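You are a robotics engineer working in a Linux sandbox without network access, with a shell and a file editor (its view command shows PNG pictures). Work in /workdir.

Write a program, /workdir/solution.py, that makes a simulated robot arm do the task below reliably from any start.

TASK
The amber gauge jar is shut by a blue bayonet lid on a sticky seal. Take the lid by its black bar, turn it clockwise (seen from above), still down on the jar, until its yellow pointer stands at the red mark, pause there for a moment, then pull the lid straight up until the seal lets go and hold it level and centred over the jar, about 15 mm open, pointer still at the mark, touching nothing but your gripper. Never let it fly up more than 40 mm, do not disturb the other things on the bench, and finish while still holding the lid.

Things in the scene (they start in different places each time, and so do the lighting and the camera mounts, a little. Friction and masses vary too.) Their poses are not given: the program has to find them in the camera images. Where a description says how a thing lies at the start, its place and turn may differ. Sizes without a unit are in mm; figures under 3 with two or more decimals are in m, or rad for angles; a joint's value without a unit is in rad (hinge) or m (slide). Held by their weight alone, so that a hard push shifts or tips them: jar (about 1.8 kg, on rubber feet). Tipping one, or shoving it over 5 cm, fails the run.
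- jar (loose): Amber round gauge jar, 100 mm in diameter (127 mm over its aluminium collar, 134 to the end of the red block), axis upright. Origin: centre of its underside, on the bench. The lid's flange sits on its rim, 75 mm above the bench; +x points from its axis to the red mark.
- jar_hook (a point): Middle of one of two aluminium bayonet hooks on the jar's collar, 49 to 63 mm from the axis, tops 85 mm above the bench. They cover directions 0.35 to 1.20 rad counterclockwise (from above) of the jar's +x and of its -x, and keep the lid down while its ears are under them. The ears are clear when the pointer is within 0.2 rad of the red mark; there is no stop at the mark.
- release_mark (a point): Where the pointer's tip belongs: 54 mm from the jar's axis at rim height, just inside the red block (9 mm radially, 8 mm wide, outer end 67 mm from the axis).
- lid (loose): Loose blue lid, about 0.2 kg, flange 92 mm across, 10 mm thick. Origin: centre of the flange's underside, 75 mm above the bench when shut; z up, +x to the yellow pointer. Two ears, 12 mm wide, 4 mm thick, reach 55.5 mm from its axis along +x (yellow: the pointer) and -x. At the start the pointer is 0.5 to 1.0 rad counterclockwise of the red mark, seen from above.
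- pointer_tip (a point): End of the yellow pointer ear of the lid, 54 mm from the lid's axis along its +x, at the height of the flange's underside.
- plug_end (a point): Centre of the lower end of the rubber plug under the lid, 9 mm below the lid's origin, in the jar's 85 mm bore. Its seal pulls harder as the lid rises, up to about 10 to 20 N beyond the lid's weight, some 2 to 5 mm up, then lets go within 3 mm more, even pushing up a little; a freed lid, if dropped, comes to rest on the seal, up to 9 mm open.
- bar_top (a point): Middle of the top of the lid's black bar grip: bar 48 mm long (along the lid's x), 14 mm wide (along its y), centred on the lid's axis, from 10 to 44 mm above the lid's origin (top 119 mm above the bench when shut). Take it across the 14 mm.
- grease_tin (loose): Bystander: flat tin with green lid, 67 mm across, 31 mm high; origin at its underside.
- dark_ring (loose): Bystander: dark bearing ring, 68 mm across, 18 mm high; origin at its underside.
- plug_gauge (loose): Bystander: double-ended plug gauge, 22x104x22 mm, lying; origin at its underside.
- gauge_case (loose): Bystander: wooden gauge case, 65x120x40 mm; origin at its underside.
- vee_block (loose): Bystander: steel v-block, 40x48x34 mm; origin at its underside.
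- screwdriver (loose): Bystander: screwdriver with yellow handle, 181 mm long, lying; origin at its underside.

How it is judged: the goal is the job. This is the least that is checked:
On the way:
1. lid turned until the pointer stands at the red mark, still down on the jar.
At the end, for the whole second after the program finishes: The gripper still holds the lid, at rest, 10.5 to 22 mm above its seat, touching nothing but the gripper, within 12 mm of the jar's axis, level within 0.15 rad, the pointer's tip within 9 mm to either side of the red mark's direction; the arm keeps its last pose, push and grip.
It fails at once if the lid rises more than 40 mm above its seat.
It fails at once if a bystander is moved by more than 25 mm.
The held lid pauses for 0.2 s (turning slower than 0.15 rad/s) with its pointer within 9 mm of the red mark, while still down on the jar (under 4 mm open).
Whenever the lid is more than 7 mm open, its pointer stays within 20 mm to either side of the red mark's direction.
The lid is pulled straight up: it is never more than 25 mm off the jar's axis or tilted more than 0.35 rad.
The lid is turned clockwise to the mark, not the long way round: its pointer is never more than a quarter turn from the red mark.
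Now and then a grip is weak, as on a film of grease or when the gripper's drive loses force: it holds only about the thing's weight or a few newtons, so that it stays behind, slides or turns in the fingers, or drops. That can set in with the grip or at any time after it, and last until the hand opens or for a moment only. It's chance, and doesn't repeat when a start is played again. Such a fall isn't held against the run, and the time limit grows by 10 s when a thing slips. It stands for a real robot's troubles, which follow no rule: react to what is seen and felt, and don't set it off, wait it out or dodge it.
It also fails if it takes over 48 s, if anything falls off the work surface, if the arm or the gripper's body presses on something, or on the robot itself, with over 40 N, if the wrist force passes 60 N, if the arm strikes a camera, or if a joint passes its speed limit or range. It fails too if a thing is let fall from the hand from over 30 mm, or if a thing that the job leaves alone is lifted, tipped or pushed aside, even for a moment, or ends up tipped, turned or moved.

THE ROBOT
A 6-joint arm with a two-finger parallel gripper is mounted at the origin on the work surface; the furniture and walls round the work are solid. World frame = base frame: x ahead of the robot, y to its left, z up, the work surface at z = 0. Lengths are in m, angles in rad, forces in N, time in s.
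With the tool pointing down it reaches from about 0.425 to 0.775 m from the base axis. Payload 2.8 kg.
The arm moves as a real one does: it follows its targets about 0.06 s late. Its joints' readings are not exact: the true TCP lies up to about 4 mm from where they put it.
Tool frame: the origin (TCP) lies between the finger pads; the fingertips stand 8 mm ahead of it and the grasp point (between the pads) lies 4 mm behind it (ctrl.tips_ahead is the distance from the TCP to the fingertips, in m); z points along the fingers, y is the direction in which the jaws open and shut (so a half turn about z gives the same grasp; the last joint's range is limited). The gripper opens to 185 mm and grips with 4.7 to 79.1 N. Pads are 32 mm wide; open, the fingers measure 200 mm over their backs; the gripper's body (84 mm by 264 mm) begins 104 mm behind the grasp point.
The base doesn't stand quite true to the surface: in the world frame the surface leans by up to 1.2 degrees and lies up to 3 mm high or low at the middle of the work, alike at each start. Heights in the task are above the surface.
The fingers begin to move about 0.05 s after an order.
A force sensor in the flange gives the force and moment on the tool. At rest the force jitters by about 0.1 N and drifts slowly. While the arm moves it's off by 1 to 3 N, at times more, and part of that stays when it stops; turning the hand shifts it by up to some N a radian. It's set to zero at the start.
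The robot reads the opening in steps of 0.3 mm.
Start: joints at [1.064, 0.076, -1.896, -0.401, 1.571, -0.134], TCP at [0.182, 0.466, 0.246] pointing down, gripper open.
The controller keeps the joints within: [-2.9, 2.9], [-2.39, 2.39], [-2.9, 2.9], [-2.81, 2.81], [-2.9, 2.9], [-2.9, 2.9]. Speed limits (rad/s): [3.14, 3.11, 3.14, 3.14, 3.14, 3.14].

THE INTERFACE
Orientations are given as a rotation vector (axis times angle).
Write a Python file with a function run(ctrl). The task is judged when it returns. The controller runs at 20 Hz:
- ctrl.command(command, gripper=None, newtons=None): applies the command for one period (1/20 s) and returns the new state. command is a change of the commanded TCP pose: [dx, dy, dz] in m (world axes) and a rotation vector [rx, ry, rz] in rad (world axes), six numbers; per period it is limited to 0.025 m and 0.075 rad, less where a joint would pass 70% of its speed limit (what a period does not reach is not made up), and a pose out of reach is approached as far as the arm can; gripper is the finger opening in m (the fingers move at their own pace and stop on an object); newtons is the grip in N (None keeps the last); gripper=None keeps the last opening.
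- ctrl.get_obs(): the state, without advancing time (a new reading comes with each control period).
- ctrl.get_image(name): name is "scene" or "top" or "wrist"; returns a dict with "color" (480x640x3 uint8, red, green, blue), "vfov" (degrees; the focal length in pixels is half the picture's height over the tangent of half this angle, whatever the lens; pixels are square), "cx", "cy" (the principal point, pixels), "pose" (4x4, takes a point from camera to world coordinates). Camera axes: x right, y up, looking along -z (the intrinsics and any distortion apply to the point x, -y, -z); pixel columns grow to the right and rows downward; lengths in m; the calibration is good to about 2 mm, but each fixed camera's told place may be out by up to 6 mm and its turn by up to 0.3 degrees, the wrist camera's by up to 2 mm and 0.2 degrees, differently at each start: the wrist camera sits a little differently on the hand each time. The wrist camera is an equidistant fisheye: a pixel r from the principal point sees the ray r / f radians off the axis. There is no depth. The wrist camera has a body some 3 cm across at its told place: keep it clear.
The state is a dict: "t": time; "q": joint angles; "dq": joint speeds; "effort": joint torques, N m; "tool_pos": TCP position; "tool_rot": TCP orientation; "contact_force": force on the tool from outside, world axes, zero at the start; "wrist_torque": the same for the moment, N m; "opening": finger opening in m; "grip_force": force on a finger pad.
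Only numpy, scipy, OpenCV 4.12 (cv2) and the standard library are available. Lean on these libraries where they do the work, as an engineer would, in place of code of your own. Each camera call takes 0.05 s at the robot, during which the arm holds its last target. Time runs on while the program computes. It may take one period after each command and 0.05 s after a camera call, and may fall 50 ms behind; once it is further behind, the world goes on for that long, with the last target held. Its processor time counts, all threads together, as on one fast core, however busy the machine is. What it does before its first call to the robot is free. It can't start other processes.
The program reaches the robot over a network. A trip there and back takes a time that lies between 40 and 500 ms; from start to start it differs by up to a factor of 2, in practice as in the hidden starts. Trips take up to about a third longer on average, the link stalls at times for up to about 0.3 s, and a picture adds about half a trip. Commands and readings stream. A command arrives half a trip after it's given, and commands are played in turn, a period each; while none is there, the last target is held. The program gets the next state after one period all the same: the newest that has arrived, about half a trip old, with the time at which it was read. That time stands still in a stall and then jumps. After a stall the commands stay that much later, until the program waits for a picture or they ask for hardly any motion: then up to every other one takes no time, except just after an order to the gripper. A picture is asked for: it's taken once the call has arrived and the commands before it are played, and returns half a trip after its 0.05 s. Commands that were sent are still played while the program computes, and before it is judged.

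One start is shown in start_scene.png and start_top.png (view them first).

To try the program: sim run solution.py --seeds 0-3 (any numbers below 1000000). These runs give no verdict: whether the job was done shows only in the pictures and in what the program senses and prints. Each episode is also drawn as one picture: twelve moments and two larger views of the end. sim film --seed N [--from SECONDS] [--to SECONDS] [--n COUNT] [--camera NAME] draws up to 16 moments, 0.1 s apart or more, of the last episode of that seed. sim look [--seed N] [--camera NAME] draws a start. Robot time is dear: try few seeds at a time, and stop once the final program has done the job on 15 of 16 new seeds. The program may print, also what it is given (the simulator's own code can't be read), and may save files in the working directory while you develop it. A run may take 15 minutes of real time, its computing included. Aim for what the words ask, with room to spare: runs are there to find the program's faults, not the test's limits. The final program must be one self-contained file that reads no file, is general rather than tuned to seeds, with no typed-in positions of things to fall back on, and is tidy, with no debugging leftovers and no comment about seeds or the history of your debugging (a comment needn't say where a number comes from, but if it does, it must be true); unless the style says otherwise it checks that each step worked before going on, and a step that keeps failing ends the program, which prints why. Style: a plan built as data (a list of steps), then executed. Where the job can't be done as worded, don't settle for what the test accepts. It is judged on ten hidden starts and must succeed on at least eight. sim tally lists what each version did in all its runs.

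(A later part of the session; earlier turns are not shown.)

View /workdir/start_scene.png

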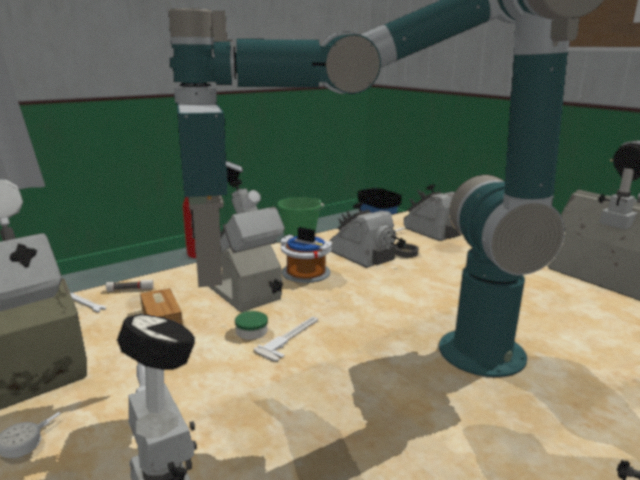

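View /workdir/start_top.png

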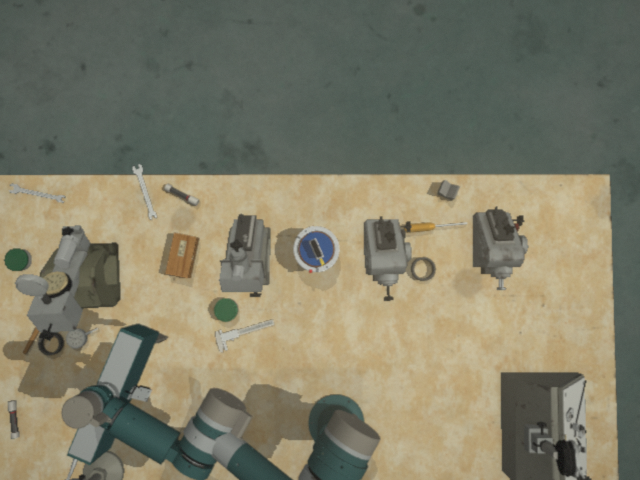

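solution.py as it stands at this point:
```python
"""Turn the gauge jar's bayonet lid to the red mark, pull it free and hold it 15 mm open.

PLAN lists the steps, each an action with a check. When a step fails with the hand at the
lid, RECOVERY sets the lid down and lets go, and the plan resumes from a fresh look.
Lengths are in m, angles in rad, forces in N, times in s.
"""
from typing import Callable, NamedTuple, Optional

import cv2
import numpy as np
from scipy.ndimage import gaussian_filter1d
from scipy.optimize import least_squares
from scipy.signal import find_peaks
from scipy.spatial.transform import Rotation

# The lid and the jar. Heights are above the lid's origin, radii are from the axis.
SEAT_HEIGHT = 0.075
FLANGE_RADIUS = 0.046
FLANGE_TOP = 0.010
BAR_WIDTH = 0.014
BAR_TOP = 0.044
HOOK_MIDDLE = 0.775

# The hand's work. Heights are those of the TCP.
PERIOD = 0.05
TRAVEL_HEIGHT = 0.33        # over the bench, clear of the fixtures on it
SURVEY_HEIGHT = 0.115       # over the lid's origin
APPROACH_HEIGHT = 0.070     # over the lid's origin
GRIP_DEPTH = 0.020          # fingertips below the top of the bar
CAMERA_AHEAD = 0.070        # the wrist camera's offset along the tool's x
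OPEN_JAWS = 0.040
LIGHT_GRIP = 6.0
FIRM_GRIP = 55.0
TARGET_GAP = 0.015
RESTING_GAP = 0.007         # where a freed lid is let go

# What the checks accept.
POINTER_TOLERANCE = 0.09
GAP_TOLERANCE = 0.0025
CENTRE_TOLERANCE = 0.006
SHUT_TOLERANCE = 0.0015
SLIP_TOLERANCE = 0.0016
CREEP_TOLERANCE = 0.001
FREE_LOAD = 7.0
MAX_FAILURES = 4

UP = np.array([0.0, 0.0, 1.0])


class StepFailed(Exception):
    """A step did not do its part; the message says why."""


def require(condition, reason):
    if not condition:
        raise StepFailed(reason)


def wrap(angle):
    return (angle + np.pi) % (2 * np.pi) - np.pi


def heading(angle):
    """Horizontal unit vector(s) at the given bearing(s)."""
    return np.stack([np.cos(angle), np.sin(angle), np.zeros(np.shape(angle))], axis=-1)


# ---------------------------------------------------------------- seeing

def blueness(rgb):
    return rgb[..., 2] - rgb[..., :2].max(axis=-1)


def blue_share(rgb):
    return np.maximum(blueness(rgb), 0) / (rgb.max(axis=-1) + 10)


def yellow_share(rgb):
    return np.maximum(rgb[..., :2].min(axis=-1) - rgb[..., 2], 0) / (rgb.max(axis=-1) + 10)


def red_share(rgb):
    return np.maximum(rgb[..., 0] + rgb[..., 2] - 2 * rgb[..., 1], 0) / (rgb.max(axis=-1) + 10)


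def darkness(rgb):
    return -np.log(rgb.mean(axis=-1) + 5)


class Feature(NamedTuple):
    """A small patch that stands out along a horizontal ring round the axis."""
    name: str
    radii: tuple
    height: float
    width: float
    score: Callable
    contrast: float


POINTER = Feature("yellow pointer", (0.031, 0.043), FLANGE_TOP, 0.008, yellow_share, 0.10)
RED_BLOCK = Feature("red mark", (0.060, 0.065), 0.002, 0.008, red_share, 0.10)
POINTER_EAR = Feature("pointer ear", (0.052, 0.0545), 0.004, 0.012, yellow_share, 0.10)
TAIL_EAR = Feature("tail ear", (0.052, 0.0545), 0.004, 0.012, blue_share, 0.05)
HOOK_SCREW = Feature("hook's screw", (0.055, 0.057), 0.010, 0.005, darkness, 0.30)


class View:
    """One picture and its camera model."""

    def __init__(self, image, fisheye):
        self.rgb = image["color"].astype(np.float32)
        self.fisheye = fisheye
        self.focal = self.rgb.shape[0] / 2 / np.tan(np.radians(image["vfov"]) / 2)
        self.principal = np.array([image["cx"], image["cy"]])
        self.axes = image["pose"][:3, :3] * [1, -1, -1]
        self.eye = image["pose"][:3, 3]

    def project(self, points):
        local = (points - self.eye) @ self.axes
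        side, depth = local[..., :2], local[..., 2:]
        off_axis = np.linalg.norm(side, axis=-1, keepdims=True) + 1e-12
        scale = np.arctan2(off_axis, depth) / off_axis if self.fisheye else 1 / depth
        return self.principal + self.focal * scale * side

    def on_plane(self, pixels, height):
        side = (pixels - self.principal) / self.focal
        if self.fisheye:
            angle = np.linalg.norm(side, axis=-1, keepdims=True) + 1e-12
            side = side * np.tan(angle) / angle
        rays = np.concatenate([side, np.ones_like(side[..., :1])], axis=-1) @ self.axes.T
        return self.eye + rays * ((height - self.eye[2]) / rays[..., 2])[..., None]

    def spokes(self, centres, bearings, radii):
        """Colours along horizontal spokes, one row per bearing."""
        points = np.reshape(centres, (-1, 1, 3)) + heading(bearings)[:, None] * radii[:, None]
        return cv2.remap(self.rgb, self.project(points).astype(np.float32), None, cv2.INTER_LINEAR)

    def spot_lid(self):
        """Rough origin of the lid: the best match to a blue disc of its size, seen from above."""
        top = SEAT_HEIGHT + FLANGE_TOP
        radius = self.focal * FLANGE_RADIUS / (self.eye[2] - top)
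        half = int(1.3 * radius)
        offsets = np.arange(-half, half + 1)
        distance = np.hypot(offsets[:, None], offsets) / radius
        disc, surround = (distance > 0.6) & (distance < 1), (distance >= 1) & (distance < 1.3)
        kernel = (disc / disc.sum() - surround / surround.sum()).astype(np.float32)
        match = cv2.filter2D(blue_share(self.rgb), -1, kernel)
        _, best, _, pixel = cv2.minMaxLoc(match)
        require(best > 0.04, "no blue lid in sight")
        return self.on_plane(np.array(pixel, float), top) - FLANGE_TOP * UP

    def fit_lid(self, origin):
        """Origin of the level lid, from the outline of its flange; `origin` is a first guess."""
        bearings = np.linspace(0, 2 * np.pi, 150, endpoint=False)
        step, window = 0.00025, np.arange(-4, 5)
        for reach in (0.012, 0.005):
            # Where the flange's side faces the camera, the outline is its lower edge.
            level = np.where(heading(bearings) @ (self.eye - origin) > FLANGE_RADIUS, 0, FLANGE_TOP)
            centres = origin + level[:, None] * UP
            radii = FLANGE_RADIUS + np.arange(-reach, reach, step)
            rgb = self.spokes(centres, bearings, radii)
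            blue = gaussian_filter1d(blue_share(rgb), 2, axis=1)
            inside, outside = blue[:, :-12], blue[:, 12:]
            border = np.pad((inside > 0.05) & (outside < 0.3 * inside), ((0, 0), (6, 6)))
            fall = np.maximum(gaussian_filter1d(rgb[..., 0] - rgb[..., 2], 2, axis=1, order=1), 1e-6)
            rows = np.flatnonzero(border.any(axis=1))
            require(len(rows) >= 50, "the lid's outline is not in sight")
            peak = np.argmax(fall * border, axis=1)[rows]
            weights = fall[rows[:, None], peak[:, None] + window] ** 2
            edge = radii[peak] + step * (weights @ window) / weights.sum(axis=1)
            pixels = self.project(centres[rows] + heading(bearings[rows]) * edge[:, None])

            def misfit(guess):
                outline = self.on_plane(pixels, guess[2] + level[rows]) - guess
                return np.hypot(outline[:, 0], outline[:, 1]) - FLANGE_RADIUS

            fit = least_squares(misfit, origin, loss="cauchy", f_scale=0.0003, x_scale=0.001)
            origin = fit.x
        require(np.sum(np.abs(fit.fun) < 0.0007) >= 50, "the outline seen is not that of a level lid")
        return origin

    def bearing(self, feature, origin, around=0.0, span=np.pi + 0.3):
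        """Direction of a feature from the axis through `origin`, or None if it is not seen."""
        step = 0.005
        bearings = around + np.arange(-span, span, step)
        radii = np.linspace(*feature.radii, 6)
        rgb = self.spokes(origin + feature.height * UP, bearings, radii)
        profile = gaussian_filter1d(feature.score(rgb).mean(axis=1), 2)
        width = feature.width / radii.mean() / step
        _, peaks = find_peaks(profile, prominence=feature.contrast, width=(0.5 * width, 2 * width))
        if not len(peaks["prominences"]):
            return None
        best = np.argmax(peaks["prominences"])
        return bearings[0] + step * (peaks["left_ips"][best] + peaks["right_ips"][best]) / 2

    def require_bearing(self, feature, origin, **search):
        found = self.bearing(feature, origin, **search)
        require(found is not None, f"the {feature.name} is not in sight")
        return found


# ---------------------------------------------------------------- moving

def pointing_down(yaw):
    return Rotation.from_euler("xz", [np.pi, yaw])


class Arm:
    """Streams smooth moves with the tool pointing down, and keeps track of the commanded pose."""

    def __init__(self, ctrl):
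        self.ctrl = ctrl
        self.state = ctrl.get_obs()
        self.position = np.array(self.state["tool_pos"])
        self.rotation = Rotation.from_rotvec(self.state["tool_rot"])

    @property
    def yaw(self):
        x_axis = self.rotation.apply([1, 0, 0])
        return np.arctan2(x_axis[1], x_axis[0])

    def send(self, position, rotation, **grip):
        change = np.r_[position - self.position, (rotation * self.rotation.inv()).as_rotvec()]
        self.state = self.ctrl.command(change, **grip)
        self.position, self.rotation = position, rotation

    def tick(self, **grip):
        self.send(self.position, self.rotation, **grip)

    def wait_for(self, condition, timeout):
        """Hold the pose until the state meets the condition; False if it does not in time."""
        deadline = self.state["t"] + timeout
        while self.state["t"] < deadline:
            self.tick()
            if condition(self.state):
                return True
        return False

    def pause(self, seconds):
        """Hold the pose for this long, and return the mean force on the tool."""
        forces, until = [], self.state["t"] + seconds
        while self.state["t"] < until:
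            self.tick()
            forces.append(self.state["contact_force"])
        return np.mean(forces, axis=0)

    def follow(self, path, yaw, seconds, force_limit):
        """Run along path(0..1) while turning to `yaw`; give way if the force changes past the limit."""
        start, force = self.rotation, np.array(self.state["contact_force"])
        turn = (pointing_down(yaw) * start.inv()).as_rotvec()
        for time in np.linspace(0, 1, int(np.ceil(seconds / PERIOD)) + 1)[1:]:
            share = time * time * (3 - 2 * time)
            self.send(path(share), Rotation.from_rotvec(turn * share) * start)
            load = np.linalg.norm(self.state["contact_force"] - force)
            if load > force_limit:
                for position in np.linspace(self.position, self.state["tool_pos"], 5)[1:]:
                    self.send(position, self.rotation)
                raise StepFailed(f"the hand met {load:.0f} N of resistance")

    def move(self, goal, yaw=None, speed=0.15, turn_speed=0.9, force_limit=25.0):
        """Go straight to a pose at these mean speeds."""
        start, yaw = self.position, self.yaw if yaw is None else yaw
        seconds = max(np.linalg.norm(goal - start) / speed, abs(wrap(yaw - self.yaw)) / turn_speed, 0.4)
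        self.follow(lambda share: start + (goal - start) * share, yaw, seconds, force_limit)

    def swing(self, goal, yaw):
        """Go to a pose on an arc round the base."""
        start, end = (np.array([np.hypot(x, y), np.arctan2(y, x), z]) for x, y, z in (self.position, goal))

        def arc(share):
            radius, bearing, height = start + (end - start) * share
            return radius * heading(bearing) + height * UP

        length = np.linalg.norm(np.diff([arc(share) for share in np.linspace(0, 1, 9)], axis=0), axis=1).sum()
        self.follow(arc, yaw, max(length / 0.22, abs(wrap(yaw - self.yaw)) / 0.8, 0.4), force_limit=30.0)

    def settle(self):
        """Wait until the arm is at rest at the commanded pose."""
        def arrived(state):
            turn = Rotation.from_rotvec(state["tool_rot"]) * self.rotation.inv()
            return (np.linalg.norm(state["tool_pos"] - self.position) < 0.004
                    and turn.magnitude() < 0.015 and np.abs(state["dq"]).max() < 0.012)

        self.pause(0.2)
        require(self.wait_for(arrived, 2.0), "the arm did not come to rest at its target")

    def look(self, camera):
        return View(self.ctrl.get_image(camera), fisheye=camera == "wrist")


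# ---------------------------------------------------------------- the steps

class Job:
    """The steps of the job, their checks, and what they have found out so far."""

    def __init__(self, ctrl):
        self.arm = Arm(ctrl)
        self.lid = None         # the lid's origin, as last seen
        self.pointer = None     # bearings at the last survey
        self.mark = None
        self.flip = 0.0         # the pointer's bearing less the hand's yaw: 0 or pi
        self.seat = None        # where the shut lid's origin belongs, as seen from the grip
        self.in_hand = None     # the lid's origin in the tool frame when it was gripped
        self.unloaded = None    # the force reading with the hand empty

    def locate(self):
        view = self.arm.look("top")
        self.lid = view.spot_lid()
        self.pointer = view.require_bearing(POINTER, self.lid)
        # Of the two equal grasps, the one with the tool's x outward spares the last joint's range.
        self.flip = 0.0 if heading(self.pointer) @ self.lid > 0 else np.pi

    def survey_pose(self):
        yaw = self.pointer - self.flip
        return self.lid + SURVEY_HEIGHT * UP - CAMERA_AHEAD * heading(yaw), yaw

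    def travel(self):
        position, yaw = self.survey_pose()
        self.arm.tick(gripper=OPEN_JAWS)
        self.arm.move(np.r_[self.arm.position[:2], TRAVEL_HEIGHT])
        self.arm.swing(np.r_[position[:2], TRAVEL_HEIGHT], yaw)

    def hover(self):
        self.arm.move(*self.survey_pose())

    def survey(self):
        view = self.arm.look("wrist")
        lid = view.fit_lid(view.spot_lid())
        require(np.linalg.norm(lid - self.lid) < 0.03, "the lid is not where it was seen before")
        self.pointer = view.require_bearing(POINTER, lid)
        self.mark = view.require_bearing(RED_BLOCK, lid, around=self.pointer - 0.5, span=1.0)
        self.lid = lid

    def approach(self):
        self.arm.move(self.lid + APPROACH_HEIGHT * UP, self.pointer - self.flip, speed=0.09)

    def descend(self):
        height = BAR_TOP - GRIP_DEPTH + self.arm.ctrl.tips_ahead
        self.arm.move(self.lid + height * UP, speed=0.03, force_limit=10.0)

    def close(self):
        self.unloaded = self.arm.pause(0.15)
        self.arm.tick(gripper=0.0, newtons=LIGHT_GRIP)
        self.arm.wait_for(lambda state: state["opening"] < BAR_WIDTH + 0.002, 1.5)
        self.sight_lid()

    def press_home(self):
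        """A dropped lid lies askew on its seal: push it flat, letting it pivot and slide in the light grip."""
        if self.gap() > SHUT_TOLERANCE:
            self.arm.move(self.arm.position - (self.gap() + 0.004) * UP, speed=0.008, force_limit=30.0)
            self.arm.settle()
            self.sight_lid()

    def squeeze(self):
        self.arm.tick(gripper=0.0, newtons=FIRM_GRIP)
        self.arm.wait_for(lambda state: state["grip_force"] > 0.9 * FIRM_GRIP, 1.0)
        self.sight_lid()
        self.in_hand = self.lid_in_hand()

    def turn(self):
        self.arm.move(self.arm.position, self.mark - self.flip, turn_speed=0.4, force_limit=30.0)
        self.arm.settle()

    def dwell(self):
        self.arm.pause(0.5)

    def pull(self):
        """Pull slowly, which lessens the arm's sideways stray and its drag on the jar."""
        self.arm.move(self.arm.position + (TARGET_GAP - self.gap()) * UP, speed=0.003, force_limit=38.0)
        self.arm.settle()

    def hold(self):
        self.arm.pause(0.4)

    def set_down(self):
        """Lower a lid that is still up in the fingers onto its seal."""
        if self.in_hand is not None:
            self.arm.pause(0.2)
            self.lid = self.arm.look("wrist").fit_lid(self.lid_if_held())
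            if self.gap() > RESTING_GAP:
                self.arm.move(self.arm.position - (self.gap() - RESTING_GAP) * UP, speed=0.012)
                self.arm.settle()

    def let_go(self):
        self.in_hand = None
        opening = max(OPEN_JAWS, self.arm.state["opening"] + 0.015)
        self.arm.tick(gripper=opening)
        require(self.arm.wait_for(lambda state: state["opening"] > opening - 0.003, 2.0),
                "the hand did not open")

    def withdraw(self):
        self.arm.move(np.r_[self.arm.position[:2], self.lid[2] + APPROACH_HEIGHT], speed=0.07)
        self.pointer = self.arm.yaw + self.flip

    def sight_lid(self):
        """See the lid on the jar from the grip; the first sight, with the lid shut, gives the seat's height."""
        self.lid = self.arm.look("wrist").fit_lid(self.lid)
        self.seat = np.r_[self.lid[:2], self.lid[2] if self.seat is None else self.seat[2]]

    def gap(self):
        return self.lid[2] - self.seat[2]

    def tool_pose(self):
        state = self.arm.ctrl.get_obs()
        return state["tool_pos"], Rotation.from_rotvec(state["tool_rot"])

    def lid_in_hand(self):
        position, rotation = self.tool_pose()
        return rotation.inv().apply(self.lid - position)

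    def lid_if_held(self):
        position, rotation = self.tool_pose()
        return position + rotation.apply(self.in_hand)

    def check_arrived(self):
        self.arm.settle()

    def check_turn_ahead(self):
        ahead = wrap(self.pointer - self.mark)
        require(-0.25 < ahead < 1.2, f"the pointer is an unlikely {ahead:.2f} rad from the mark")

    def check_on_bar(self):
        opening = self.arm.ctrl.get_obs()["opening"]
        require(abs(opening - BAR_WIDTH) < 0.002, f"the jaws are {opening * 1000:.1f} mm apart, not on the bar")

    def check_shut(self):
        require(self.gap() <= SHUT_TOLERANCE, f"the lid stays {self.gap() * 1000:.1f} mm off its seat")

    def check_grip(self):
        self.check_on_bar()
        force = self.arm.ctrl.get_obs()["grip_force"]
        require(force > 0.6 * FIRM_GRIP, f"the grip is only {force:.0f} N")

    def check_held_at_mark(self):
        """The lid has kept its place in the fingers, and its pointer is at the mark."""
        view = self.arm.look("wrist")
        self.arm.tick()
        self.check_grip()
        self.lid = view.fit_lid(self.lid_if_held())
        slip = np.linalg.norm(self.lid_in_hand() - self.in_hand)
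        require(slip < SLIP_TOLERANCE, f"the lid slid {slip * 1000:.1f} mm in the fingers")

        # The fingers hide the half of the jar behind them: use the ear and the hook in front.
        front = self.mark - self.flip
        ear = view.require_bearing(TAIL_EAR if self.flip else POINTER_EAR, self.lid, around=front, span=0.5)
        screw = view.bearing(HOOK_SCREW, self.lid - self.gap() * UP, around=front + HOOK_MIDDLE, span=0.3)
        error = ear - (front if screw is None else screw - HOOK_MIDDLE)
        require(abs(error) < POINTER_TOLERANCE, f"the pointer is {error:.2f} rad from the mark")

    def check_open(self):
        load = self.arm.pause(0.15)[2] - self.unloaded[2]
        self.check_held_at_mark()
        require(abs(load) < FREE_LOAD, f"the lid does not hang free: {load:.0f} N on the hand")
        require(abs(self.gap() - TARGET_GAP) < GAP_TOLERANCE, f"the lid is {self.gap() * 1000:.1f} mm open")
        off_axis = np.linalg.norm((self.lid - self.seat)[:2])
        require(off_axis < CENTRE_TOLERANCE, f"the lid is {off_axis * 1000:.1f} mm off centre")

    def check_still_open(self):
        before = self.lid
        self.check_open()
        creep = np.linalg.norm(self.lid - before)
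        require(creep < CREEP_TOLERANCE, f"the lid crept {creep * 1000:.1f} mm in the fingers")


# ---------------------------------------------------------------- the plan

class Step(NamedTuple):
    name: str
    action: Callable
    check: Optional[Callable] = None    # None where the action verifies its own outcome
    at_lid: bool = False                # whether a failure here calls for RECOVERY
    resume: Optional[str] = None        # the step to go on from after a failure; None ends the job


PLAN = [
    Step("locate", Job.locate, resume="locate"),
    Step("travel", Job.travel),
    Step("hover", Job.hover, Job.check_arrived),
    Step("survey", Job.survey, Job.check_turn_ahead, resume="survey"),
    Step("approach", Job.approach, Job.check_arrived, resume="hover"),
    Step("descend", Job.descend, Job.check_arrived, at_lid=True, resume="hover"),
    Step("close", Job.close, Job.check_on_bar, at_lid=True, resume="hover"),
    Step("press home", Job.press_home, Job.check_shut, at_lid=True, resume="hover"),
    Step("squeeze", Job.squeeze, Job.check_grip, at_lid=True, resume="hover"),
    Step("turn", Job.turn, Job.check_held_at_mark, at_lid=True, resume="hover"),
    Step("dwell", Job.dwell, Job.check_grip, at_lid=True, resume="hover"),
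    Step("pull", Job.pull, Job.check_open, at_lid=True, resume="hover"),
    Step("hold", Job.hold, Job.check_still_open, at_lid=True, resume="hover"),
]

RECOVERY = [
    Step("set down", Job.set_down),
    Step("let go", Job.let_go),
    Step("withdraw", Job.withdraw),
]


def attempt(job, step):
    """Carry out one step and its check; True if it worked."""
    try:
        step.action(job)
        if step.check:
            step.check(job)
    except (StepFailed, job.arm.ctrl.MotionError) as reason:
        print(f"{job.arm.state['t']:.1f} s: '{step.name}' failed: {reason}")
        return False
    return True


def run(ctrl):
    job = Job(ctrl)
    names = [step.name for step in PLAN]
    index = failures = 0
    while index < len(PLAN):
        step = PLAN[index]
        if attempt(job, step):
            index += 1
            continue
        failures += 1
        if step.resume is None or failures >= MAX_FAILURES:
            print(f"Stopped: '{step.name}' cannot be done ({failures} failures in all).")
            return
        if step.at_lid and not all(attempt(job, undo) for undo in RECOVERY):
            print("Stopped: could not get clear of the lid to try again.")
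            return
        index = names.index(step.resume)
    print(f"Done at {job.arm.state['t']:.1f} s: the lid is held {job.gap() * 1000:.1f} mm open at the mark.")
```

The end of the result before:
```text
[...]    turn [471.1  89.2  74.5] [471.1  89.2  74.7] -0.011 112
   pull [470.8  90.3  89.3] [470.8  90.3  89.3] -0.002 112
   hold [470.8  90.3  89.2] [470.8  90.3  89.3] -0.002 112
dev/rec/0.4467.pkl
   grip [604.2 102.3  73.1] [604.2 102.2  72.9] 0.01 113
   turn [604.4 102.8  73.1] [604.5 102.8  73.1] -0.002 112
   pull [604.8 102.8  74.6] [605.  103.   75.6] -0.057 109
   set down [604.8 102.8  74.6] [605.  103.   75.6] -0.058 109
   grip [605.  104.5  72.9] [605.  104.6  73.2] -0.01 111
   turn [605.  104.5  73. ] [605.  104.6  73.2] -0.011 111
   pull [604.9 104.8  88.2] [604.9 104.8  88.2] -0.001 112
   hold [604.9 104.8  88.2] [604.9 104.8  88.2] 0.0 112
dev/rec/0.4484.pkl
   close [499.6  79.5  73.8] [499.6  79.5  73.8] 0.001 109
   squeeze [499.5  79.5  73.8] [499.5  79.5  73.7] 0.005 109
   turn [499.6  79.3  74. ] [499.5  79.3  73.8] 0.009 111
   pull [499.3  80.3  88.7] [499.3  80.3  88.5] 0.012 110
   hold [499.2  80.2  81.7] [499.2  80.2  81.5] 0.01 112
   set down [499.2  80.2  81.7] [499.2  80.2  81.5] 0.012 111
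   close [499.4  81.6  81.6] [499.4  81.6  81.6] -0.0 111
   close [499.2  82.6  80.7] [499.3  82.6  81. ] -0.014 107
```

```bash
cd /workdir; cat > solution.py <<'E'
"""Turn the gauge jar's bayonet lid to the red mark, pull it free and hold it 15 mm open.

PLAN lists the steps, each an action with a check. When a step fails with the hand at the
lid, RECOVERY sets the lid down and lets go, and the plan resumes from a fresh look.
Lengths are in m, angles in rad, forces in N, times in s.
"""
from typing import Callable, NamedTuple, Optional

import cv2
import numpy as np
from scipy.ndimage import gaussian_filter1d
from scipy.optimize import least_squares
from scipy.signal import find_peaks
from scipy.spatial.transform import Rotation

# The lid and the jar. Heights are above the lid's origin, except the seat's, above the bench.
SEAT_HEIGHT = 0.075
FLANGE_RADIUS = 0.046
FLANGE_TOP = 0.010
POINTER_REACH = 0.054
BAR_WIDTH = 0.014
BAR_TOP = 0.044
COLLAR_RADIUS = 0.0635
HOOK_ARC = (0.35, 1.20)

# The hand's work. Heights are those of the TCP.
PERIOD = 0.05
TRAVEL_HEIGHT = 0.33        # over the bench, clear of the fixtures on it
SURVEY_HEIGHT = 0.115       # over the lid's origin
APPROACH_HEIGHT = 0.070     # over the lid's origin
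GRIP_DEPTH = 0.020          # fingertips below the top of the bar
CAMERA_AHEAD = 0.070        # the wrist camera's offset along the tool's x
OPEN_JAWS = 0.040
LIGHT_GRIP = 8.0
FIRM_GRIP = 55.0
TARGET_GAP = 0.015
RESTING_GAP = 0.008         # where a freed lid is let go

# What the checks accept.
POINTER_TOLERANCE = 0.006
GAP_TOLERANCE = 0.0025
CENTRE_TOLERANCE = 0.005
PITCH_TOLERANCE = 0.07
SLIP_TOLERANCE = 0.002
CREEP_TOLERANCE = 0.001
FREE_LOAD = 7.0
MAX_FAILURES = 4

UP = np.array([0.0, 0.0, 1.0])
NO_HINGE = np.zeros(3)


class StepFailed(Exception):
    """A step did not do its part; the message says why."""


def require(condition, reason):
    if not condition:
        raise StepFailed(reason)


def wrap(angle):
    return (angle + np.pi) % (2 * np.pi) - np.pi


def heading(angle):
    """Horizontal unit vector(s) at the given bearing(s)."""
    return np.stack([np.cos(angle), np.sin(angle), np.zeros(np.shape(angle))], axis=-1)


# ---------------------------------------------------------------- seeing

def share(excess, rgb):
    """A colour's excess relative to the brightness, which shadows barely change."""
    return excess / (rgb.max(axis=-1) + 10)


def blueness(rgb):
    return share(np.maximum(rgb[..., 2] - rgb[..., :2].max(axis=-1), 0), rgb)


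def yellowness(rgb):
    return share(np.maximum(rgb[..., :2].min(axis=-1) - rgb[..., 2], 0), rgb)


def redness(rgb):
    return share(np.maximum(rgb[..., 0] + rgb[..., 2] - 2 * rgb[..., 1], 0), rgb)


def either_side(profiles):
    """Values a little inside and a little outside each sample of the radial profiles."""
    padded = np.pad(gaussian_filter1d(profiles, 2, axis=1), ((0, 0), (6, 6)), constant_values=np.nan)
    return padded[:, :-12], padded[:, 12:]


def flange_edge(rgb):
    """Edge strength along the spokes, and where blue ends."""
    inside, outside = either_side(blueness(rgb))
    strength = gaussian_filter1d(rgb[..., 0] - rgb[..., 2], 2, axis=1, order=1)
    return strength, (inside > 0.05) & (outside < 0.3 * inside)


def collar_edge(rgb):
    """Edge strength along the spokes, and where grey metal gives way to the warmer bench."""
    warmth = share(rgb[..., 0] - rgb[..., 2], rgb)
    inside, outside = either_side(warmth)
    return gaussian_filter1d(warmth, 2, axis=1, order=1), outside - inside > 0.05


class Disc(NamedTuple):
    """A round part whose outline can be fitted; top and bottom are heights above its origin."""
    name: str
    radius: float
    top: float
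    bottom: float
    edge: Callable


class Patch(NamedTuple):
    """A small coloured patch on a horizontal ring round the axis."""
    name: str
    radii: tuple
    height: float
    width: float
    colour: Callable
    contrast: float


FLANGE = Disc("lid", FLANGE_RADIUS, FLANGE_TOP, 0.0, flange_edge)
COLLAR = Disc("jar's collar", COLLAR_RADIUS, 0.0, -0.008, collar_edge)
POINTER = Patch("yellow pointer", (0.031, 0.043), FLANGE_TOP, 0.008, yellowness, 0.10)
RED_BLOCK = Patch("red mark", (0.060, 0.065), 0.002, 0.008, redness, 0.10)
POINTER_EAR = Patch("pointer ear", (0.051, 0.054), 0.004, 0.012, yellowness, 0.10)
TAIL_EAR = Patch("tail ear", (0.051, 0.054), 0.004, 0.012, blueness, 0.05)
ALL_ROUND = np.linspace(0, 2 * np.pi, 150, endpoint=False)


class View:
    """One picture and its camera model."""

    def __init__(self, image, fisheye):
        self.rgb = image["color"].astype(np.float32)
        self.fisheye = fisheye
        self.focal = self.rgb.shape[0] / 2 / np.tan(np.radians(image["vfov"]) / 2)
        self.principal = np.array([image["cx"], image["cy"]])
        self.axes = image["pose"][:3, :3] * [1, -1, -1]
        self.eye = image["pose"][:3, 3]

    def colours_at(self, points):
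        local = (points - self.eye) @ self.axes
        side, depth = local[..., :2], local[..., 2:]
        off_axis = np.linalg.norm(side, axis=-1, keepdims=True) + 1e-12
        scale = np.arctan2(off_axis, depth) / off_axis if self.fisheye else 1 / depth
        pixels = self.principal + self.focal * scale * side
        return cv2.remap(self.rgb, pixels.astype(np.float32), None, cv2.INTER_LINEAR)

    def on_plane(self, pixel, height):
        side = (pixel - self.principal) / self.focal
        if self.fisheye:
            angle = np.linalg.norm(side) + 1e-12
            side = side * np.tan(angle) / angle
        ray = self.axes @ np.r_[side, 1]
        return self.eye + ray * (height - self.eye[2]) / ray[2]

    def spot_lid(self):
        """Rough origin of the lid: the best match to a blue disc of its size, seen from above."""
        top = SEAT_HEIGHT + FLANGE_TOP
        radius = self.focal * FLANGE_RADIUS / (self.eye[2] - top)
        offsets = np.arange(-int(1.3 * radius), int(1.3 * radius) + 1)
        distance = np.hypot(offsets[:, None], offsets) / radius
        disc, surround = (distance > 0.6) & (distance < 1), (distance >= 1) & (distance < 1.3)
        kernel = (disc / disc.sum() - surround / surround.sum()).astype(np.float32)
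        _, best, _, pixel = cv2.minMaxLoc(cv2.filter2D(blueness(self.rgb), -1, kernel))
        require(best > 0.04, "no blue lid in sight")
        return self.on_plane(np.array(pixel), top) - FLANGE_TOP * UP

    def fit_disc(self, disc, origin, hinge=NO_HINGE, bearings=ALL_ROUND, reaches=(0.012, 0.005, 0.004)):
        """Refine a disc's origin, and its pitch about the hinge axis, from its outline."""
        step, window = 0.00025, np.arange(-4, 5)
        spokes, pose, needed = heading(bearings), np.r_[origin, 0.0], len(bearings) // 3
        for reach in reaches:
            origin, axes = pose[:3], Rotation.from_rotvec(hinge * pose[3]).as_matrix()
            # Where the disc's side faces the camera, the outline is its lower edge.
            level = np.where(spokes @ axes.T @ (self.eye - origin) > disc.radius, disc.bottom, disc.top)
            radii = disc.radius + np.arange(-reach, reach, step)
            samples = spokes[:, None] * radii[:, None] + level[:, None, None] * UP
            strength, plausible = disc.edge(self.colours_at(origin + samples @ axes.T))
            strength = np.maximum(strength, 1e-6)
            rows = np.flatnonzero(plausible.any(axis=1))
            require(len(rows) >= needed, f"the {disc.name} is not in sight")
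            peak = np.argmax(strength * plausible, axis=1)[rows]
            weights = strength[rows[:, None], peak[:, None] + window] ** 2
            edge = radii[peak] + step * (weights @ window) / weights.sum(axis=1)
            level = level[rows]
            rays = origin + (spokes[rows] * edge[:, None] + level[:, None] * UP) @ axes.T - self.eye

            def misfit(guess):
                frame = Rotation.from_rotvec(hinge * guess[3]).as_matrix()
                eye, local = (self.eye - guess[:3]) @ frame, rays @ frame
                outline = eye + local * ((level - eye[2]) / local[:, 2])[:, None]
                return np.hypot(outline[:, 0], outline[:, 1]) - disc.radius

            fit = least_squares(misfit, pose, loss="cauchy", f_scale=0.0004, ftol=1e-4, max_nfev=25,
                                x_scale=[0.001, 0.001, 0.001, 0.03])
            pose = fit.x
        require(np.sum(np.abs(fit.fun) < 0.0008) >= needed, f"the outline seen is not that of the {disc.name}")
        return pose[:3], pose[3]

    def bearing(self, patch, origin, around=0.0, span=np.pi + 0.3):
        """Direction of a patch from the axis through `origin`."""
        step = 0.005
        bearings, radii = around + np.arange(-span, span, step), np.linspace(*patch.radii, 6)
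        rgb = self.colours_at(origin + patch.height * UP + heading(bearings)[:, None] * radii[:, None])
        profile = gaussian_filter1d(patch.colour(rgb).mean(axis=1), 2)
        width = patch.width / radii.mean() / step
        found, peaks = find_peaks(profile, prominence=patch.contrast, width=(0.5 * width, 2 * width))
        require(len(found), f"the {patch.name} is not in sight")
        best = np.argmax(peaks["prominences"])
        return bearings[0] + step * (peaks["left_ips"][best] + peaks["right_ips"][best]) / 2


# ---------------------------------------------------------------- moving

def pointing_down(yaw):
    return Rotation.from_euler("xz", [np.pi, yaw])


class Arm:
    """Streams smooth, force-guarded moves and keeps track of the commanded pose."""

    def __init__(self, ctrl):
        self.ctrl = ctrl
        self.position, self.rotation = self.measured_pose()

    @property
    def state(self):
        return self.ctrl.get_obs()

    def measured_pose(self):
        state = self.state
        return np.array(state["tool_pos"]), Rotation.from_rotvec(state["tool_rot"])

    def send(self, position, rotation, **grip):
        change = np.r_[position - self.position, (rotation * self.rotation.inv()).as_rotvec()]
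        self.ctrl.command(change, **grip)
        self.position, self.rotation = position, rotation

    def tick(self, **grip):
        self.send(self.position, self.rotation, **grip)

    def wait_for(self, condition, timeout):
        """Hold the pose until the state meets the condition; False if it does not in time."""
        deadline = self.state["t"] + timeout
        while self.state["t"] < deadline:
            self.tick()
            if condition(self.state):
                return True
        return False

    def pause(self, seconds):
        """Hold the pose for this long, and return the mean force on the tool."""
        forces, until = [], self.state["t"] + seconds
        while self.state["t"] < until:
            self.tick()
            forces.append(self.state["contact_force"])
        return np.mean(forces, axis=0)

    def follow(self, path, rotation, speed, turn_speed, force_limit):
        """Run along path(0..1) at these mean speeds; give way if the force changes past the limit."""
        start, force = self.rotation, np.array(self.state["contact_force"])
        turn = (rotation * start.inv()).as_rotvec()
        length = np.linalg.norm(np.diff([path(part) for part in np.linspace(0, 1, 9)], axis=0), axis=1).sum()
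        seconds = max(length / speed, np.linalg.norm(turn) / turn_speed, 0.4)
        for time in np.linspace(0, 1, int(np.ceil(seconds / PERIOD)) + 1)[1:]:
            part = time * time * (3 - 2 * time)
            self.send(path(part), Rotation.from_rotvec(turn * part) * start)
            load = np.linalg.norm(self.state["contact_force"] - force)
            if load > force_limit:
                for position in np.linspace(self.position, self.state["tool_pos"], 5)[1:]:
                    self.send(position, self.rotation)
                raise StepFailed(f"the hand met {load:.0f} N of resistance")

    def move(self, goal, rotation=None, speed=0.15, turn_speed=0.8, force_limit=25.0):
        """Go straight to a pose."""
        start, rotation = self.position, self.rotation if rotation is None else rotation
        self.follow(lambda part: start + (goal - start) * part, rotation, speed, turn_speed, force_limit)

    def swing(self, goal, rotation):
        """Go to a pose on an arc round the base."""
        start, end = (np.array([np.hypot(x, y), np.arctan2(y, x), z]) for x, y, z in (self.position, goal))

        def arc(part):
            radius, bearing, height = start + (end - start) * part
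            return radius * heading(bearing) + height * UP

        self.follow(arc, rotation, speed=0.22, turn_speed=0.8, force_limit=30.0)

    def settle(self):
        """Wait until the arm is at rest at the commanded pose."""
        def arrived(state):
            turn = Rotation.from_rotvec(state["tool_rot"]) * self.rotation.inv()
            return (np.linalg.norm(state["tool_pos"] - self.position) < 0.004
                    and turn.magnitude() < 0.015 and np.abs(state["dq"]).max() < 0.012)

        self.pause(0.2)
        require(self.wait_for(arrived, 2.0), "the arm did not come to rest at its target")

    def look(self, camera):
        return View(self.ctrl.get_image(camera), fisheye=camera == "wrist")


# ---------------------------------------------------------------- the steps

class Job:
    """The steps of the job, their checks, and what they have found out so far."""

    def __init__(self, ctrl):
        self.arm = Arm(ctrl)
        self.lid = None         # the lid's origin, as last seen
        self.pitch = 0.0        # the lid's tilt about the jaws' axis, as last seen
        self.seat = None        # where the shut lid's origin belongs
        self.pointer = None     # bearing of the pointer from the lid's axis
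        self.mark = None        # bearing of the red mark from the jar's axis
        self.flip = 0.0         # the pointer's bearing less the hand's yaw: 0 or pi
        self.in_hand = None     # the lid's origin in the tool frame when it was gripped
        self.unloaded = None    # the force reading with the hand empty

    # What is known

    @property
    def gap(self):
        return self.lid[2] - self.seat[2]

    @property
    def jaw_axis(self):
        return self.arm.rotation.apply([0, 1, 0])

    def hand_along(self, bearing):
        """The hand's orientation for a pointer at this bearing."""
        return pointing_down(bearing - self.flip)

    def survey_point(self):
        """Where the TCP goes to put the wrist camera straight above the lid."""
        return self.lid + SURVEY_HEIGHT * UP - CAMERA_AHEAD * heading(self.pointer - self.flip)

    def lid_in_hand(self):
        position, rotation = self.arm.measured_pose()
        return rotation.inv().apply(self.lid - position)

    def sight_lid(self):
        """Update the lid's pose from a picture taken at the grip, and return the picture."""
        view = self.arm.look("wrist")
        position, rotation = self.arm.measured_pose()
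        expected = self.lid if self.in_hand is None else position + rotation.apply(self.in_hand)
        self.lid, self.pitch = view.fit_disc(FLANGE, expected, hinge=self.jaw_axis)
        return view

    def sight_jar(self, view, near):
        """The jar's axis at the height of `near`, from the collar's outline between the hooks."""
        gaps = np.linspace(HOOK_ARC[1] + 0.1, HOOK_ARC[0] + np.pi - 0.1, 50)
        bearings = self.mark + np.r_[gaps, gaps + np.pi]
        centre, _ = view.fit_disc(COLLAR, near, bearings=bearings, reaches=(0.008, 0.004))
        return np.r_[centre[:2], near[2]]

    # Actions

    def locate(self):
        view = self.arm.look("top")
        self.lid = view.spot_lid()
        self.pointer = view.bearing(POINTER, self.lid)
        # Of the two equal grasps, the one with the tool's x outward spares the last joint's range.
        self.flip = 0.0 if heading(self.pointer) @ self.lid > 0 else np.pi

    def travel(self):
        self.arm.tick(gripper=OPEN_JAWS)
        self.arm.move(np.r_[self.arm.position[:2], TRAVEL_HEIGHT])
        self.arm.swing(np.r_[self.survey_point()[:2], TRAVEL_HEIGHT], self.hand_along(self.pointer))

    def hover(self):
        self.arm.move(self.survey_point(), self.hand_along(self.pointer))

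    def survey(self):
        view = self.arm.look("wrist")
        lid, _ = view.fit_disc(FLANGE, view.spot_lid())
        require(np.linalg.norm(lid - self.lid) < 0.03, "the lid is not where it was seen before")
        self.lid = lid
        self.pointer = view.bearing(POINTER, lid)
        # A dropped lid may lie off the jar's axis.
        axis = lid if self.seat is None else self.sight_jar(view, self.seat)
        self.mark = view.bearing(RED_BLOCK, axis, around=self.pointer - 0.5, span=1.0)

    def approach(self):
        self.arm.move(self.lid + APPROACH_HEIGHT * UP, self.hand_along(self.pointer), speed=0.09)

    def descend(self):
        height = BAR_TOP - GRIP_DEPTH + self.arm.ctrl.tips_ahead
        self.arm.move(self.lid + height * UP, speed=0.03, force_limit=10.0)

    def grip(self):
        self.unloaded = self.arm.pause(0.15)
        self.arm.tick(gripper=0.0, newtons=LIGHT_GRIP)
        self.arm.wait_for(lambda state: state["opening"] < BAR_WIDTH + 0.002, 1.5)
        self.arm.tick(gripper=0.0, newtons=FIRM_GRIP)
        self.arm.wait_for(lambda state: state["grip_force"] > 0.9 * FIRM_GRIP, 1.0)
        self.sight_lid()
        self.in_hand = self.lid_in_hand()
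        if self.seat is None:
            self.seat = self.lid

    def turn(self):
        self.arm.move(self.arm.position, self.hand_along(self.mark), turn_speed=0.4, force_limit=30.0)
        self.arm.settle()

    def dwell(self):
        self.arm.pause(0.5)

    def pull(self):
        """Pull slowly, which lessens the arm's sideways stray and its drag on the jar."""
        height = self.arm.state["tool_pos"][2] + TARGET_GAP - self.gap
        self.arm.move(np.r_[self.arm.position[:2], height], speed=0.003, force_limit=38.0)
        self.arm.settle()

    def centre(self):
        """Bring the freed lid over the jar's axis, and level it if it was picked up askew."""
        askew = abs(self.pitch) > PITCH_TOLERANCE / 2
        correction = Rotation.from_rotvec(-self.pitch * self.jaw_axis * askew)
        goal = self.seat + TARGET_GAP * UP + correction.apply(self.arm.position - self.lid)
        self.arm.move(goal, correction * self.arm.rotation, speed=0.006, turn_speed=0.12, force_limit=15.0)
        self.arm.settle()

    def hold(self):
        self.arm.pause(0.3)

    def set_down(self):
        """Lower a lid that is still up in the fingers to its seal."""
        if self.in_hand is not None:
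            self.arm.pause(0.2)
            self.sight_lid()
            if self.gap > RESTING_GAP + 0.001:
                self.arm.move(self.arm.position - (self.gap - RESTING_GAP) * UP, speed=0.008)
                self.arm.pause(0.3)

    def let_go(self):
        self.in_hand = None
        opening = max(OPEN_JAWS, self.arm.state["opening"] + 0.015)
        self.arm.tick(gripper=opening)
        require(self.arm.wait_for(lambda state: state["opening"] > opening - 0.005, 2.0),
                "the hand did not open")

    def withdraw(self):
        self.arm.move(np.r_[self.arm.position[:2], self.lid[2] + APPROACH_HEIGHT], speed=0.07)
        x, y, _ = self.arm.rotation.apply([1, 0, 0])
        self.pointer = np.arctan2(y, x) + self.flip

    # Checks

    def check_arrived(self):
        self.arm.settle()

    def check_turn_ahead(self):
        ahead = wrap(self.pointer - self.mark)
        require(-0.3 < ahead < 1.2, f"the pointer is an unlikely {ahead:.2f} rad from the mark")

    def check_grip(self):
        opening, force = self.arm.state["opening"], self.arm.state["grip_force"]
        require(abs(opening - BAR_WIDTH) < 0.002, f"the jaws are {opening * 1000:.1f} mm apart, not on the bar")
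        require(force > 0.6 * FIRM_GRIP, f"the grip is only {force:.0f} N")

    def check_turned(self):
        """The lid has kept its place in the fingers, and it points the way the mark does."""
        view = self.sight_lid()
        self.check_grip()
        slip = np.linalg.norm(self.lid_in_hand() - self.in_hand)
        require(slip < SLIP_TOLERANCE, f"the lid slid {slip * 1000:.1f} mm in the fingers")
        self.seat = self.sight_jar(view, self.seat)
        # The fingers hide the ear behind them, so read the one in front.
        ear = TAIL_EAR if self.flip else POINTER_EAR
        self.pointer = view.bearing(ear, self.lid, around=self.mark - self.flip, span=0.5) + self.flip
        error = wrap(self.pointer - self.mark)
        require(abs(error) * POINTER_REACH < POINTER_TOLERANCE / 2, f"the pointer is {error:.2f} rad off the mark")

    def check_free(self):
        load = self.arm.pause(0.1)[2] - self.unloaded[2]
        self.check_turned()
        require(abs(load) < FREE_LOAD, f"the lid does not hang free: {load:.0f} N on the hand")

    def check_in_place(self):
        self.check_free()
        off_axis = np.linalg.norm((self.lid - self.seat)[:2])
        tip = self.lid + POINTER_REACH * heading(self.pointer)
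        aside = (tip - self.seat) @ heading(self.mark + np.pi / 2)
        require(abs(self.gap - TARGET_GAP) < GAP_TOLERANCE, f"the lid is {self.gap * 1000:.1f} mm open")
        require(off_axis < CENTRE_TOLERANCE, f"the lid is {off_axis * 1000:.1f} mm off centre")
        require(abs(aside) < POINTER_TOLERANCE, f"the pointer is {aside * 1000:.1f} mm beside the mark")
        require(abs(self.pitch) < PITCH_TOLERANCE, f"the lid is tilted by {self.pitch:.2f} rad")

    def check_steady(self):
        before = self.lid_in_hand()
        self.check_in_place()
        creep = np.linalg.norm(self.lid_in_hand() - before)
        require(creep < CREEP_TOLERANCE, f"the lid crept {creep * 1000:.1f} mm in the fingers")


# ---------------------------------------------------------------- the plan

class Step(NamedTuple):
    name: str
    action: Callable
    check: Optional[Callable] = None    # None where the action verifies its own outcome
    at_lid: bool = False                # whether a failure here calls for RECOVERY
    resume: Optional[str] = None        # the step to go on from after a failure; None ends the job


PLAN = [
    Step("locate", Job.locate, resume="locate"),
    Step("travel", Job.travel),
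    Step("hover", Job.hover, Job.check_arrived),
    Step("survey", Job.survey, Job.check_turn_ahead, resume="hover"),
    Step("approach", Job.approach, Job.check_arrived, resume="hover"),
    Step("descend", Job.descend, Job.check_arrived, at_lid=True, resume="hover"),
    Step("grip", Job.grip, Job.check_grip, at_lid=True, resume="hover"),
    Step("turn", Job.turn, Job.check_turned, at_lid=True, resume="hover"),
    Step("dwell", Job.dwell, Job.check_grip, at_lid=True, resume="hover"),
    Step("pull", Job.pull, Job.check_free, at_lid=True, resume="hover"),
    Step("centre", Job.centre, Job.check_in_place, at_lid=True, resume="hover"),
    Step("hold", Job.hold, Job.check_steady, at_lid=True, resume="hover"),
]

RECOVERY = [
    Step("set down", Job.set_down),
    Step("let go", Job.let_go),
    Step("withdraw", Job.withdraw),
]


def attempt(job, step):
    """Carry out one step and its check; True if it worked."""
    try:
        step.action(job)
        if step.check:
            step.check(job)
    except (StepFailed, job.arm.ctrl.MotionError) as reason:
        print(f"{job.arm.state['t']:.1f} s: '{step.name}' failed: {reason}")
        return False
    return True


def run(ctrl):
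    job = Job(ctrl)
    names = [step.name for step in PLAN]
    index = failures = 0
    while index < len(PLAN):
        step = PLAN[index]
        if attempt(job, step):
            index += 1
            continue
        failures += 1
        if step.resume is None or failures >= MAX_FAILURES:
            print(f"Stopped: '{step.name}' cannot be done ({failures} failures in all).")
            return
        if step.at_lid and not all(attempt(job, undo) for undo in RECOVERY):
            print("Stopped: could not get clear of the lid to try again.")
            return
        index = names.index(step.resume)
    off_axis = np.linalg.norm((job.lid - job.seat)[:2])
    print(f"Done at {job.arm.state['t']:.1f} s: the lid is held {job.gap * 1000:.1f} mm open, "
          f"{off_axis * 1000:.1f} mm off the jar's axis, tilted {job.pitch:.2f} rad, "
          f"its pointer {wrap(job.pointer - job.mark):.3f} rad from the mark.")
E
cat > dev/off.py <<'E'
import sys;sys.path.insert(0,'.')
from solution import *;import pickle,glob,time
exec(open('dev/jar.py').read().split('for k in')[0].split('\n',2)[2])
for k in sorted(glob.glob('dev/rec/*')):
    I,L=pickle.load(open(k,'rb'));print(k)
    for n,im,o,tag in I:
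        if n!='wrist':continue
        t=time.process_time();v=View(im,True);h=NO_HINGE
        if tag=='survey':
            c=v.fit_disc(FLANGE,v.spot_lid())[0];m=v.bearing(RED_BLOCK,c)
            if im is I[1][1]: seat=c;m0=m
        else: h=Rotation.from_rotvec(o['tool_rot']).apply([0,1,0])
        c,p=v.fit_disc(FLANGE,c,h)
        g=np.linspace(1.3,.25+np.pi,50)
        try: j=v.fit_disc(COLLAR,seat,bearings=m+np.r_[g,g+np.pi],reaches=(.008,.004))[0]
        except StepFailed as e: j=c*np.nan
        t=time.process_time()-t
        s=screw(v,seat+UP*.001,m-np.pi+.775)-heading(m0-np.pi+.775)*.056
        print('  %-10s'%tag,c*1000,'%.3f'%p,'collar',j*1000,'lid-collar',(c-j)[:2]*1000,'screw-collar',(s-j)[:2]*1000,'%.3f'%t)
E
OMP_NUM_THREADS=1 python3 dev/off.py
```

```text
dev/rec/0.4201.pkl
Traceback (most recent call last):
  File "/workdir/dev/off.py", line 18, in <module>
    s=screw(v,seat+UP*.001,m-np.pi+.775)-heading(m0-np.pi+.775)*.056
      ~~~~~^^^^^^^^^^^^^^^^^^^^^^^^^^^^^
  File "<string>", line 6, in screw
AttributeError: 'View' object has no attribute 'project'
```

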